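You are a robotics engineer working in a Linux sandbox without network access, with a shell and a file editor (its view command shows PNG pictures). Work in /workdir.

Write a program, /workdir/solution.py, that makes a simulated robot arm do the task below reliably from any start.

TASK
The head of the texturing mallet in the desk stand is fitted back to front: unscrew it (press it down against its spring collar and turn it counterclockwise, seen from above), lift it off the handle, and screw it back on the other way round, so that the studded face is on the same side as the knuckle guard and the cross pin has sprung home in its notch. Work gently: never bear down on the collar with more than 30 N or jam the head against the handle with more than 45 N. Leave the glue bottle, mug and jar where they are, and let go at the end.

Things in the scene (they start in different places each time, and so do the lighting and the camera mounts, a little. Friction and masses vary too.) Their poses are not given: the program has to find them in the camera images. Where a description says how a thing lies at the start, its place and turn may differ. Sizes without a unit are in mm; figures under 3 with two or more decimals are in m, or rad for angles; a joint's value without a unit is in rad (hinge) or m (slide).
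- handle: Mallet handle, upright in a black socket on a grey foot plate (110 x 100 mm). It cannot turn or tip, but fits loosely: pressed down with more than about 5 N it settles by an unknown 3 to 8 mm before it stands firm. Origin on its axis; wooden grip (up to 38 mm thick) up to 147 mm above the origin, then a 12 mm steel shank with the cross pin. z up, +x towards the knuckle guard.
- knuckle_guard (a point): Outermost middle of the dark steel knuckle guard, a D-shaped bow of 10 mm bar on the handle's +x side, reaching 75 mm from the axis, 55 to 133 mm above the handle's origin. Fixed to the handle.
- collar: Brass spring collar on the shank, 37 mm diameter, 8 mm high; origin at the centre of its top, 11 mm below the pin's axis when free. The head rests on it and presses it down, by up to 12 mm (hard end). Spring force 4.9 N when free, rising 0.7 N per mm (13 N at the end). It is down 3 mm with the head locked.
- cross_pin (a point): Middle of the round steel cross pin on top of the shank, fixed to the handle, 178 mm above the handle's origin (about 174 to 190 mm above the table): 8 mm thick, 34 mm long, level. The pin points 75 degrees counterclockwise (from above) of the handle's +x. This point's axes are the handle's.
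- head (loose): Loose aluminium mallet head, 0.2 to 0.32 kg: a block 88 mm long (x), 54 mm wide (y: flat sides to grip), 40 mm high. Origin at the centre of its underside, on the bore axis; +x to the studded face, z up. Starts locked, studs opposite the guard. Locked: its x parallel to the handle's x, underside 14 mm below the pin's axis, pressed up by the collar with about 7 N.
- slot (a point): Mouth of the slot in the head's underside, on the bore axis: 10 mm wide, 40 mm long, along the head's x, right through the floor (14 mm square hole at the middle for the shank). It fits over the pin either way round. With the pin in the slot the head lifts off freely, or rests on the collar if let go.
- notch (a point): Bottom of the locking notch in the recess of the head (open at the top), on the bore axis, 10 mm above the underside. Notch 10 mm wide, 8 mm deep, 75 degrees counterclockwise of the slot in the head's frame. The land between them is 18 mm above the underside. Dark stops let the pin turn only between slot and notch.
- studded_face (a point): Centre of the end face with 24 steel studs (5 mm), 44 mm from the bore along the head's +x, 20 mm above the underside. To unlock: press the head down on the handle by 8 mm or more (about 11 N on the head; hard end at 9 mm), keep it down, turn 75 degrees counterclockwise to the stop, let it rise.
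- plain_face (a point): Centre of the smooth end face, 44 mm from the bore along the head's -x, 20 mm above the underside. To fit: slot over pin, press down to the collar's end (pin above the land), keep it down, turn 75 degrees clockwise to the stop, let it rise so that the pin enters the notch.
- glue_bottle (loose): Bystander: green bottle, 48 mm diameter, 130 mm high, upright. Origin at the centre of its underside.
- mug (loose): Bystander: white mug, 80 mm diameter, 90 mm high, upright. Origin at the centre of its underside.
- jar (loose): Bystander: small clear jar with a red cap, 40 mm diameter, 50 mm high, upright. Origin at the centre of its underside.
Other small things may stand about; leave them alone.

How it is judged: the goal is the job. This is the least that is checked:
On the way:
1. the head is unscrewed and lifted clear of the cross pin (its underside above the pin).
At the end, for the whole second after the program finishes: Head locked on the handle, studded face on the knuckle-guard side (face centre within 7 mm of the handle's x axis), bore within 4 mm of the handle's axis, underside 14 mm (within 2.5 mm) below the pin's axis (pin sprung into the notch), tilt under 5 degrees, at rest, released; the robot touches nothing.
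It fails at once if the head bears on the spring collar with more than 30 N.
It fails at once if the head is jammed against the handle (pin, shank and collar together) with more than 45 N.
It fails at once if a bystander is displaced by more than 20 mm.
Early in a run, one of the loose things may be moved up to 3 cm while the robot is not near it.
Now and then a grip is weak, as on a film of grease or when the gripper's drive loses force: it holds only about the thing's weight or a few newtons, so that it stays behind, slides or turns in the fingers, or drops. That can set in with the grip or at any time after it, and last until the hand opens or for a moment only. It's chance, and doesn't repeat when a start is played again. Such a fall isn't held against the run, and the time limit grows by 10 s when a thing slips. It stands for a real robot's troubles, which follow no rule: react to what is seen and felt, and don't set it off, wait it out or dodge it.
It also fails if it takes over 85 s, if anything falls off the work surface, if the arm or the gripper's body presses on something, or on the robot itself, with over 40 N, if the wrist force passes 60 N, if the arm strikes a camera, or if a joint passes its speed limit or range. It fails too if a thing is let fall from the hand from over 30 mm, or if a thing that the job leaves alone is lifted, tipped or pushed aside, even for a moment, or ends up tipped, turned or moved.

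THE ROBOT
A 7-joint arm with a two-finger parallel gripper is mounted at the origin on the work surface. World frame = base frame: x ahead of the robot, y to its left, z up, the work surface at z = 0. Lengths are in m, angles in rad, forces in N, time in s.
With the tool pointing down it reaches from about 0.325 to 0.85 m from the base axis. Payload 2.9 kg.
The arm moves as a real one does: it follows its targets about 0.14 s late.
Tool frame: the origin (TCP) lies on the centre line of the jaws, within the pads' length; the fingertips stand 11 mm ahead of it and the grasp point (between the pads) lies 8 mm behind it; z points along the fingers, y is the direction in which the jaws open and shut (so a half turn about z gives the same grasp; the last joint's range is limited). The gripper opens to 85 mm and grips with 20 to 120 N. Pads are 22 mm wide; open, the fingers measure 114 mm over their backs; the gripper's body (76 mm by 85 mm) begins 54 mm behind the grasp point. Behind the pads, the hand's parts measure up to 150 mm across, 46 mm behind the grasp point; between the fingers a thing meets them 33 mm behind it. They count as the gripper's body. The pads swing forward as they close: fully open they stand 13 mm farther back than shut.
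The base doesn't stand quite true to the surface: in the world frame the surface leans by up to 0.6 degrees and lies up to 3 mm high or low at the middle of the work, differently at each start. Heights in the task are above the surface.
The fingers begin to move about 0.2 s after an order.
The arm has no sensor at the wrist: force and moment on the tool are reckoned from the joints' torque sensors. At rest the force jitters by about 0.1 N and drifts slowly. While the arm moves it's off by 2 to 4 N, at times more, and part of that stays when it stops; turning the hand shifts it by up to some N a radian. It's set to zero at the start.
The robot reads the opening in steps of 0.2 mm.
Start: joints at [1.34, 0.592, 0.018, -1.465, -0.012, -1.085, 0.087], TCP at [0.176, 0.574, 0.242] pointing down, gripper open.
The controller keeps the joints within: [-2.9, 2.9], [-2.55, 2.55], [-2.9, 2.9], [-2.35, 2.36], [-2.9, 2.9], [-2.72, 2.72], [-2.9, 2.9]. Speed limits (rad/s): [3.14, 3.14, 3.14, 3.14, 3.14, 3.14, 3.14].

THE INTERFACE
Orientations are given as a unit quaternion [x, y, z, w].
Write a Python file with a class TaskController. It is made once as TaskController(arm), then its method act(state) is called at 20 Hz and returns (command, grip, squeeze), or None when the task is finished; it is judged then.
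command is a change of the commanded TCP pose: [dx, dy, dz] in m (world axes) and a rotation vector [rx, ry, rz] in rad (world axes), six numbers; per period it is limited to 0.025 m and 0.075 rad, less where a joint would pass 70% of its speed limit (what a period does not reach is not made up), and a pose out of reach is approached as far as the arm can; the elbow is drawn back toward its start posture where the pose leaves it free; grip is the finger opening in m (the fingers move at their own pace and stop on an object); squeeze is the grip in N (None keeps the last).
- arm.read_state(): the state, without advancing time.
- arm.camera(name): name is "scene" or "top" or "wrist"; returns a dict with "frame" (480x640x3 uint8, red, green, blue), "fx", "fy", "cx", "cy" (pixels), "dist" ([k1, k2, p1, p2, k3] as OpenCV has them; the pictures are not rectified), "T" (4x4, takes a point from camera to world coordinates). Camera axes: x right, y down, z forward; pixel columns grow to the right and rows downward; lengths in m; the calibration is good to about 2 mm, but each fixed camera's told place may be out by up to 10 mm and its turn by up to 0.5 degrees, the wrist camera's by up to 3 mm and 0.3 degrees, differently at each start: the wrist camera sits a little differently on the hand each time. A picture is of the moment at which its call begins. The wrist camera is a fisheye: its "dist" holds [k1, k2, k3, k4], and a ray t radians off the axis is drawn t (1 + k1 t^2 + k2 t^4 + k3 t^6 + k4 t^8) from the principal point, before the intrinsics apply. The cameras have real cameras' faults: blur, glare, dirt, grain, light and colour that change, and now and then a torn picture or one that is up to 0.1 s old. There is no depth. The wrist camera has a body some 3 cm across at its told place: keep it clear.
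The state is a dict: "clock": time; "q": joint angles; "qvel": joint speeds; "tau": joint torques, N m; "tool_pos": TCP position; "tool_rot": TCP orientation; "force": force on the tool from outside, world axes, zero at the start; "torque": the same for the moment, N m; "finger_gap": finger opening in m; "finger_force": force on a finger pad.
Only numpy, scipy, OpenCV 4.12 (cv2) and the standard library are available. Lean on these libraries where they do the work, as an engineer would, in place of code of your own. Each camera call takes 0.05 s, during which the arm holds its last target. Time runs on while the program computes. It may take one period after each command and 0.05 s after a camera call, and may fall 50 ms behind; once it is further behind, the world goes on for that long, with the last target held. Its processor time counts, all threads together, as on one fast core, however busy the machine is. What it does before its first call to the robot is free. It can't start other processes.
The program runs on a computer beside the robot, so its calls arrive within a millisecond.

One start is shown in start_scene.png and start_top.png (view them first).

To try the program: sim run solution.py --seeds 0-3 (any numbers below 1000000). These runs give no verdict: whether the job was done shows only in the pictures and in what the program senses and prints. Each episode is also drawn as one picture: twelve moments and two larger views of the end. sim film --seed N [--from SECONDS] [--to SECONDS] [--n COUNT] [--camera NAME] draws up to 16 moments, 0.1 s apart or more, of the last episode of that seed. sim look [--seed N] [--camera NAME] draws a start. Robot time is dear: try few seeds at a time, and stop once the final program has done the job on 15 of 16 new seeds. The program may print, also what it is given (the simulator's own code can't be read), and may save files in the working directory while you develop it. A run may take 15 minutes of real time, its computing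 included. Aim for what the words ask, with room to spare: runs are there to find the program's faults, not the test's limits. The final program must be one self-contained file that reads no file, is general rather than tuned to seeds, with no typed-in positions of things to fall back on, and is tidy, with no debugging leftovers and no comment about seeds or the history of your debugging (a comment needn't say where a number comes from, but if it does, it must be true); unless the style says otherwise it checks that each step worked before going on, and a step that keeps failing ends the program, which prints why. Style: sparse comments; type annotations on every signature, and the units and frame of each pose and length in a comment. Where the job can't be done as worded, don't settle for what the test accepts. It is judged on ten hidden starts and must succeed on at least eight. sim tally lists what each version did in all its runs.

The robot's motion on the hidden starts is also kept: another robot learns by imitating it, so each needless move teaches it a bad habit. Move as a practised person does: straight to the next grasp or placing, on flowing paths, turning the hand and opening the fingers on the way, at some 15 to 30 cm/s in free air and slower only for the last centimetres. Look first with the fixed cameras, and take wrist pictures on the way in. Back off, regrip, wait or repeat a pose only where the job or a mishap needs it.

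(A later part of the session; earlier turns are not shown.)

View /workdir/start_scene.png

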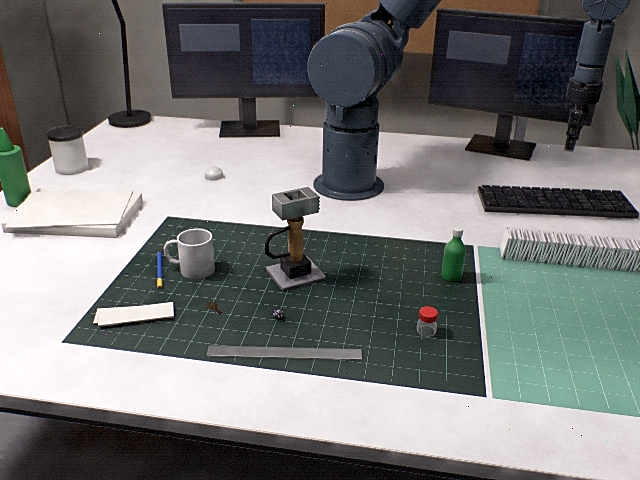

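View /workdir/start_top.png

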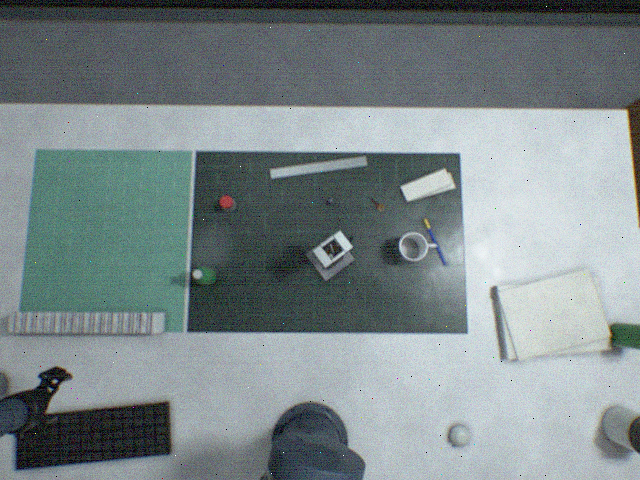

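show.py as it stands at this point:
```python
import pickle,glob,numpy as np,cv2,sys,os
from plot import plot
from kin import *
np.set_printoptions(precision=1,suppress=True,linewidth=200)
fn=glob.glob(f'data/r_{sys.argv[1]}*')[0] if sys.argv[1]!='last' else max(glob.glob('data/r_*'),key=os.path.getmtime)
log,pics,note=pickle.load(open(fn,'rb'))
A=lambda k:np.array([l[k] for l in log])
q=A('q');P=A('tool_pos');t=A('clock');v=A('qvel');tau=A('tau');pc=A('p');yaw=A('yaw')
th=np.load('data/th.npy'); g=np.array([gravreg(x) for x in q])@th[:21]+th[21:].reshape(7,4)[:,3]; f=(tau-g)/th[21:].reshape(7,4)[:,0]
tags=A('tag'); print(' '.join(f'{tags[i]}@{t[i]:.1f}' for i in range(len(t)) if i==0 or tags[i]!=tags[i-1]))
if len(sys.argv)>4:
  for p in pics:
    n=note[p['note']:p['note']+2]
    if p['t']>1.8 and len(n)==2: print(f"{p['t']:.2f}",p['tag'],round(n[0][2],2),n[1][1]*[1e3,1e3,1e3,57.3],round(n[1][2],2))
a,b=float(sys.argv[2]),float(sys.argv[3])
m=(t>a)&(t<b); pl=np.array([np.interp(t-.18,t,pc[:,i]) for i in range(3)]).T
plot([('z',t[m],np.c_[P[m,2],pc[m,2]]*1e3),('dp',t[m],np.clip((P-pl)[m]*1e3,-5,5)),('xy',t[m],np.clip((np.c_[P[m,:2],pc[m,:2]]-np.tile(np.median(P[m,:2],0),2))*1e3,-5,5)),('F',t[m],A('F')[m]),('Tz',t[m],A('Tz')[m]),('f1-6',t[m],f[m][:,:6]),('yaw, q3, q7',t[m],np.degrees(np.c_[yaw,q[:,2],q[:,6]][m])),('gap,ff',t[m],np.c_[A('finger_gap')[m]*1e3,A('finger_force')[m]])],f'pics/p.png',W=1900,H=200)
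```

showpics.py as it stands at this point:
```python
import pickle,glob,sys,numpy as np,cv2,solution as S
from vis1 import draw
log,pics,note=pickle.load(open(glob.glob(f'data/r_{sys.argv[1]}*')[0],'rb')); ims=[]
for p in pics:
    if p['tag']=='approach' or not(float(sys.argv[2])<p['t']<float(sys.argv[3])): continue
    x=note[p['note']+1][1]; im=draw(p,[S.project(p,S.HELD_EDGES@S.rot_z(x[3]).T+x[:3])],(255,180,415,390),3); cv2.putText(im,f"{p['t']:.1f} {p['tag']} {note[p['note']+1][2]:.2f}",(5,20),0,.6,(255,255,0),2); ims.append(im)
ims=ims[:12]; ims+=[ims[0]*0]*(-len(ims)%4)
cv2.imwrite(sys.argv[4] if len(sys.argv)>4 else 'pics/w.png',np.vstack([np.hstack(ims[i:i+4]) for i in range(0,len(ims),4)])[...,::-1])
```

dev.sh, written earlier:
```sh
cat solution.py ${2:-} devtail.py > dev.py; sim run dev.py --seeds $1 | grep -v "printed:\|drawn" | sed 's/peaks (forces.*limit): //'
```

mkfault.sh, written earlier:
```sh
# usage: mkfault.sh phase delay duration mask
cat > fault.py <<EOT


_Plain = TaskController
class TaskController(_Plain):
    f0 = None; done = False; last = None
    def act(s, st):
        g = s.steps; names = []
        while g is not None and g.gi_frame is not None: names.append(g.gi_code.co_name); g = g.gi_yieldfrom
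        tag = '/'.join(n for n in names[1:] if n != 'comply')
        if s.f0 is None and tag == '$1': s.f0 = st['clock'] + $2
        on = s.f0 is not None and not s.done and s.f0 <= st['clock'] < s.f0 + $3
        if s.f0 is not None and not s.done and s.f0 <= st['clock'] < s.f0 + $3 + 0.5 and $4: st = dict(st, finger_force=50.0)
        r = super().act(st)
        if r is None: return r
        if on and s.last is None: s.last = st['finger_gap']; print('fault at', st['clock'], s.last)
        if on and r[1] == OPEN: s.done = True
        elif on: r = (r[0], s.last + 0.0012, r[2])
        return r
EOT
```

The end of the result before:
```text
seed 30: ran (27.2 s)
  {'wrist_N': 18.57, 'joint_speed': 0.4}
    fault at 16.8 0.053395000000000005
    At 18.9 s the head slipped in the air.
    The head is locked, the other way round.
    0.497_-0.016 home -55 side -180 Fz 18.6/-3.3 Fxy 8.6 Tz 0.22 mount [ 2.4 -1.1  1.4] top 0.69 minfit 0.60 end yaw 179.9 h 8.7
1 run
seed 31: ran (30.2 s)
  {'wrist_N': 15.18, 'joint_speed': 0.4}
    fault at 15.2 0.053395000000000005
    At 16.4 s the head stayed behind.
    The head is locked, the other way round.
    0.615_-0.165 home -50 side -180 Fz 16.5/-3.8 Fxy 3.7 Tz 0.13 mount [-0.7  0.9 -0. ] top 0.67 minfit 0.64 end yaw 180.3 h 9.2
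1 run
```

```bash
cd /workdir && python3 show.py 0.497 14 27 v | tail -22; python3 showpics.py 0.497 14 27
```

View /workdir/pics/p.png

View /workdir/pics/w.png

```text
approach@0.0 grasp@4.3 unlock/press@4.8 unlock/twist@7.3 rise_to@9.3 release@9.8 reposition@10.2 grasp@14.2 flip@14.8 release@18.4 reposition@18.9 grasp@19.7 lock/press@20.2 lock/twist@22.1 lock/rise_to@24.1 release@24.4 withdraw@24.9 @25.9
2.40 approach 0.68 [506.8  -9.5 211.  -57.5] 0.6
2.60 approach 0.72 [508.9 -13.8 204.7 -57.3] 0.75
2.80 approach 0.75 [508.4 -12.7 204.9 -57.1] 0.77
3.00 approach 0.76 [507.8 -11.6 204.3 -56.8] 0.8
3.20 approach 0.75 [507.4 -11.1 204.3 -56.9] 0.88
3.40 approach 0.77 [507.3 -11.1 204.3 -56.6] 0.82
3.60 approach 0.77 [507.2 -11.3 204.1 -56.6] 0.77
4.75 grasp 0.55 [-1.7 -0.2 21.4  0.1] 0.78
5.30 unlock/press 0.55 [-1.7 -0.3 21.3  0.2] 0.78
7.20 unlock/press 0.56 [-1.9 -0.5 21.1  0.4] 0.72
10.25 release 0.52 [-1.2 -0.2 23.4 -0.4] 0.72
14.65 grasp 0.54 [-0.3 -0.2 22.7  0.6] 0.84
15.50 flip 0.52 [-0.3 -0.2 22.7  0.8] 0.84
18.45 flip 0.51 [ 0.7  0.1 -1.4  0.1] 0.88
18.50 flip 0.53 [ 1.   0.1 -1.5  0.6] 0.84
18.95 release 0.48 [ 0.4  0.3 -1.   0.6] 0.88
20.15 grasp 0.52 [ 0.3 -0.3 23.6  0.1] 0.78
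21.95 lock/press 0.53 [ 0.3 -0.3 23.6  0.2] 0.79
24.85 release 0.54 [ 0.4  2.4 23.9 -0.1] 0.84
```

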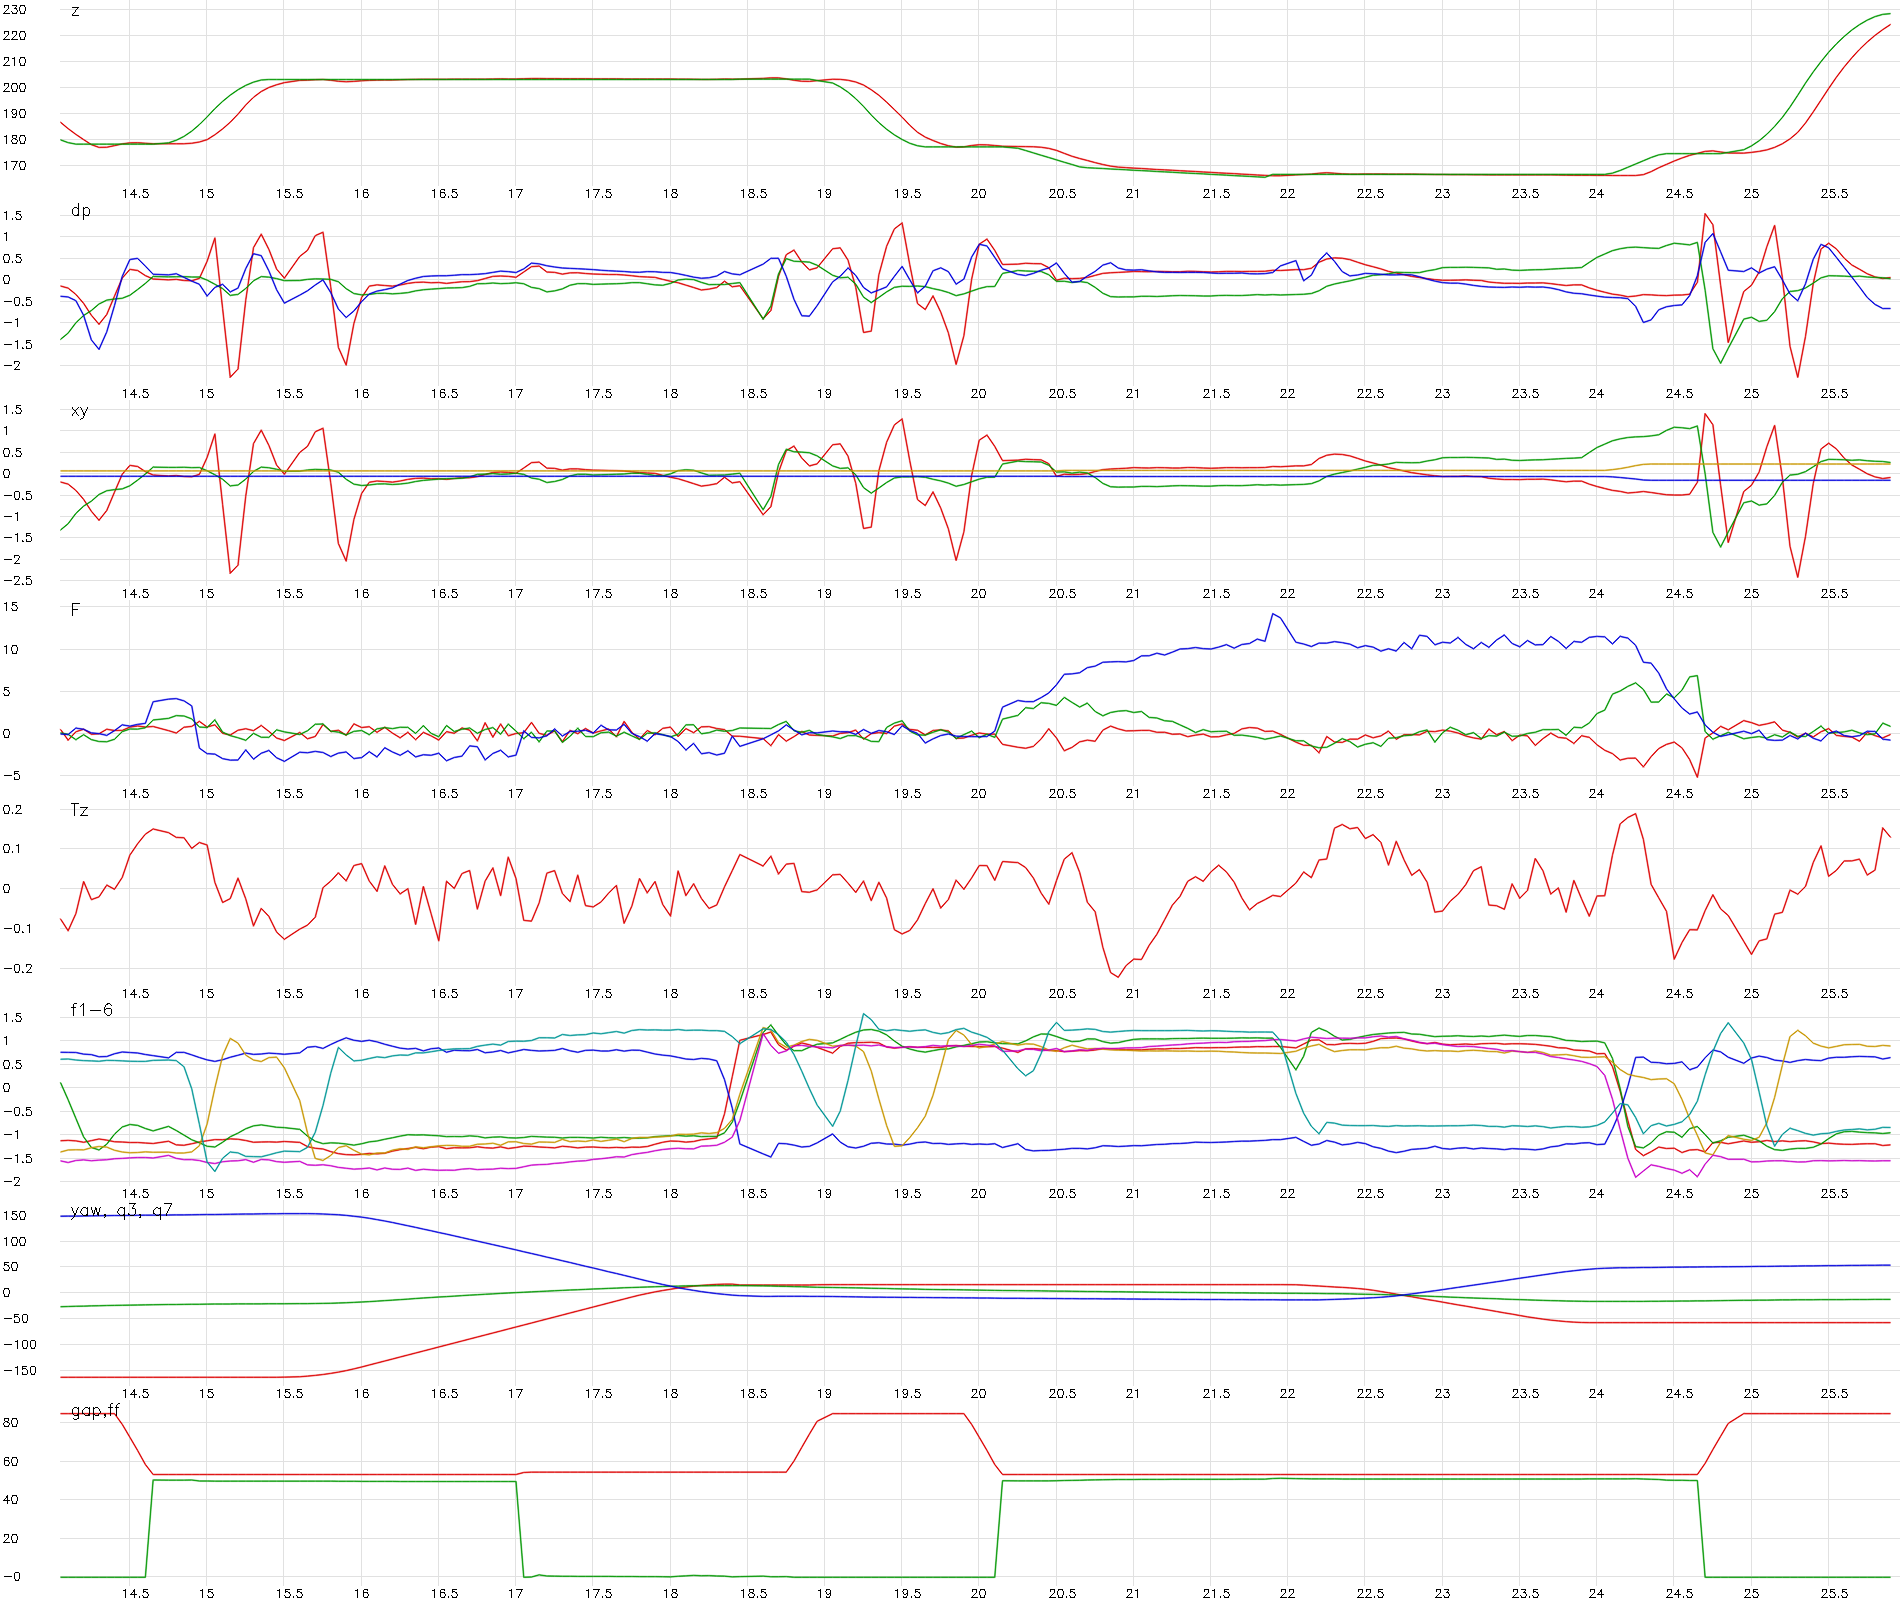

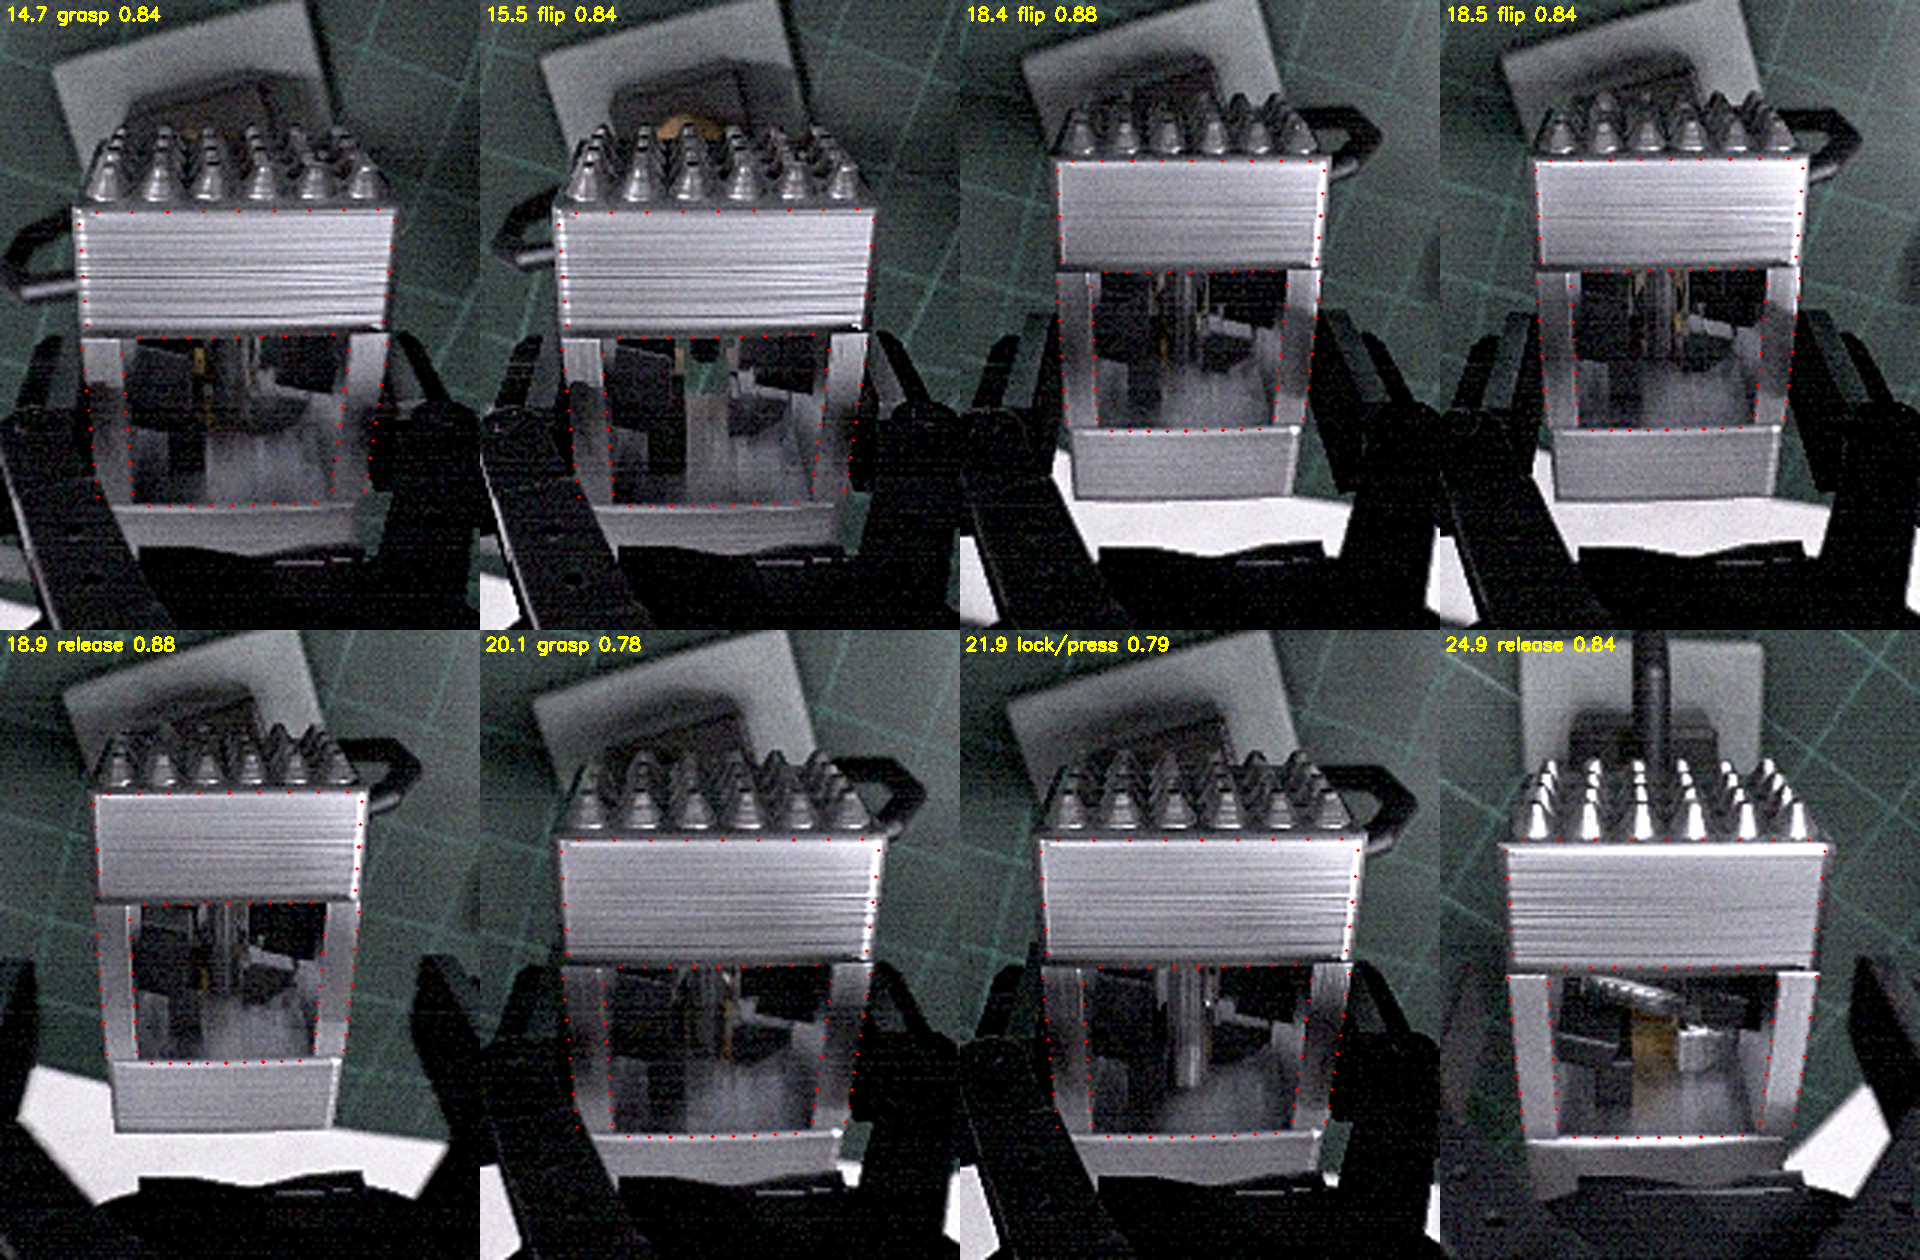

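```bash
cd /workdir && rm -f data/r_*; bash mkfault.sh flip 1.6 0.15 True; bash dev.sh 32 fault.py; bash mkfault.sh flip 0.75 99 True; bash dev.sh 33 fault.py; bash mkfault.sh lock/twist 0.6 99 True; bash dev.sh 34 fault.py
```

```text
seed 32: ran (22.55 s)
  {'wrist_N': 18.64, 'joint_speed': 0.42}
    fault at 10.95 0.053395000000000005
    At 14.6 s the head slipped in the air.
    The head is locked, the other way round.
    0.457_-0.002 home -73 side 0 Fz 19.2/-3.6 Fxy 9.4 Tz 0.15 mount [ 0.7 -1.6 -0.8] top 0.65 minfit 0.50 end yaw 179.5 h 9.6
1 run
seed 33: ran (24.75 s)
  {'wrist_N': 19.63, 'joint_speed': 0.41}
    fault at 9.6 0.053395000000000005
    At 11.5 s the head dropped back over the pin.
    The head is locked, the other way round.
    0.466_-0.044 home -74 side -0 Fz 19.4/-5.1 Fxy 14.5 Tz 1.10 mount [-1.7 -1.1  0.9] top 0.69 minfit 0.59 end yaw 180.3 h 9.6
1 run
seed 34: ran (31.3 s)
  {'wrist_N': 21.51, 'joint_speed': 0.4}
    At 19.9 s the head slipped in the air.
    fault at 24.25 0.053395000000000005
    At 25.3 s the head rose in the fingers.
    The head is locked, the other way round.
    0.477_0.060 home -61 side -180 Fz 18.8/-4.7 Fxy 18.2 Tz 0.12 mount [ 2.5 -2.3 -0.3] top 0.71 minfit 0.55 end yaw 179.4 h 12.3
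1 run
```

```bash
cd /workdir && python3 show.py 0.477 14 32 v | tail -26; python3 showpics.py 0.477 14 32
```

View /workdir/pics/p.png

View /workdir/pics/w.png

```text
approach@0.0 grasp@4.0 unlock/press@4.5 unlock/twist@6.9 rise_to@8.9 release@9.4 reposition@9.8 grasp@13.8 flip@14.3 flip/seat@18.1 release@19.5 reposition@19.9 grasp@20.4 lock/press@20.9 lock/twist@23.6 unload@24.9 release@24.9 reposition@25.3 grasp@25.6 lock/press@26.2 lock/twist@26.8 lock/rise_to@28.2 release@28.6 withdraw@28.9 @30.0
2.10 approach 0.64 [481.8  70.  213.4 -53.1] 0.6
2.30 approach 0.66 [481.6  67.5 206.8 -52.6] 0.64
2.50 approach 0.69 [482.2  65.4 204.  -52.8] 0.75
2.70 approach 0.74 [481.9  65.9 204.1 -53. ] 0.7
2.90 approach 0.76 [481.8  66.2 206.4 -53.2] 0.77
3.10 approach 0.77 [481.6  66.2 206.6 -53.1] 0.7
3.30 approach 0.75 [481.5  66.5 204.1 -52.7] 0.67
4.45 grasp 0.6 [-0.9  0.  21.  -0.2] 0.72
4.95 unlock/press 0.61 [-1.  -0.1 20.8 -0.1] 0.72
6.80 unlock/press 0.6 [-0.9 -0.  21.  -0.3] 0.69
9.85 release 0.42 [-1.6  0.6 22.9  0. ] 0.66
14.25 grasp 0.54 [ 0.6  0.1 21.3  0.8] 0.81
15.10 flip 0.54 [ 0.7  0.1 21.5  0.9] 0.82
18.05 flip 0.48 [-0.4  1.1 16.3  0.3] 0.59
18.10 flip 0.48 [-0.4  1.1 16.2  0.3] 0.6
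19.90 release 0.41 [ 2.5  1.4 14.4  1. ] 0.55
20.80 grasp 0.48 [ 0.8  1.  17.4  0.2] 0.63
21.10 lock/press 0.48 [ 2.9 -0.  23.3 -0.2] 0.56
23.45 lock/press 0.5 [ 3.  -0.  23.4 -0.3] 0.57
25.30 release 0.45 [ 5.7  1.7 25.9  1.4] 0.62
26.10 grasp 0.47 [ 3.5  0.1 30.8 -0.5] 0.63
26.70 lock/press 0.47 [ 3.1  0.1 30.5 -0.3] 0.62
28.95 release 0.51 [ 0.3  1.5 29.8 -0.6] 0.8
```

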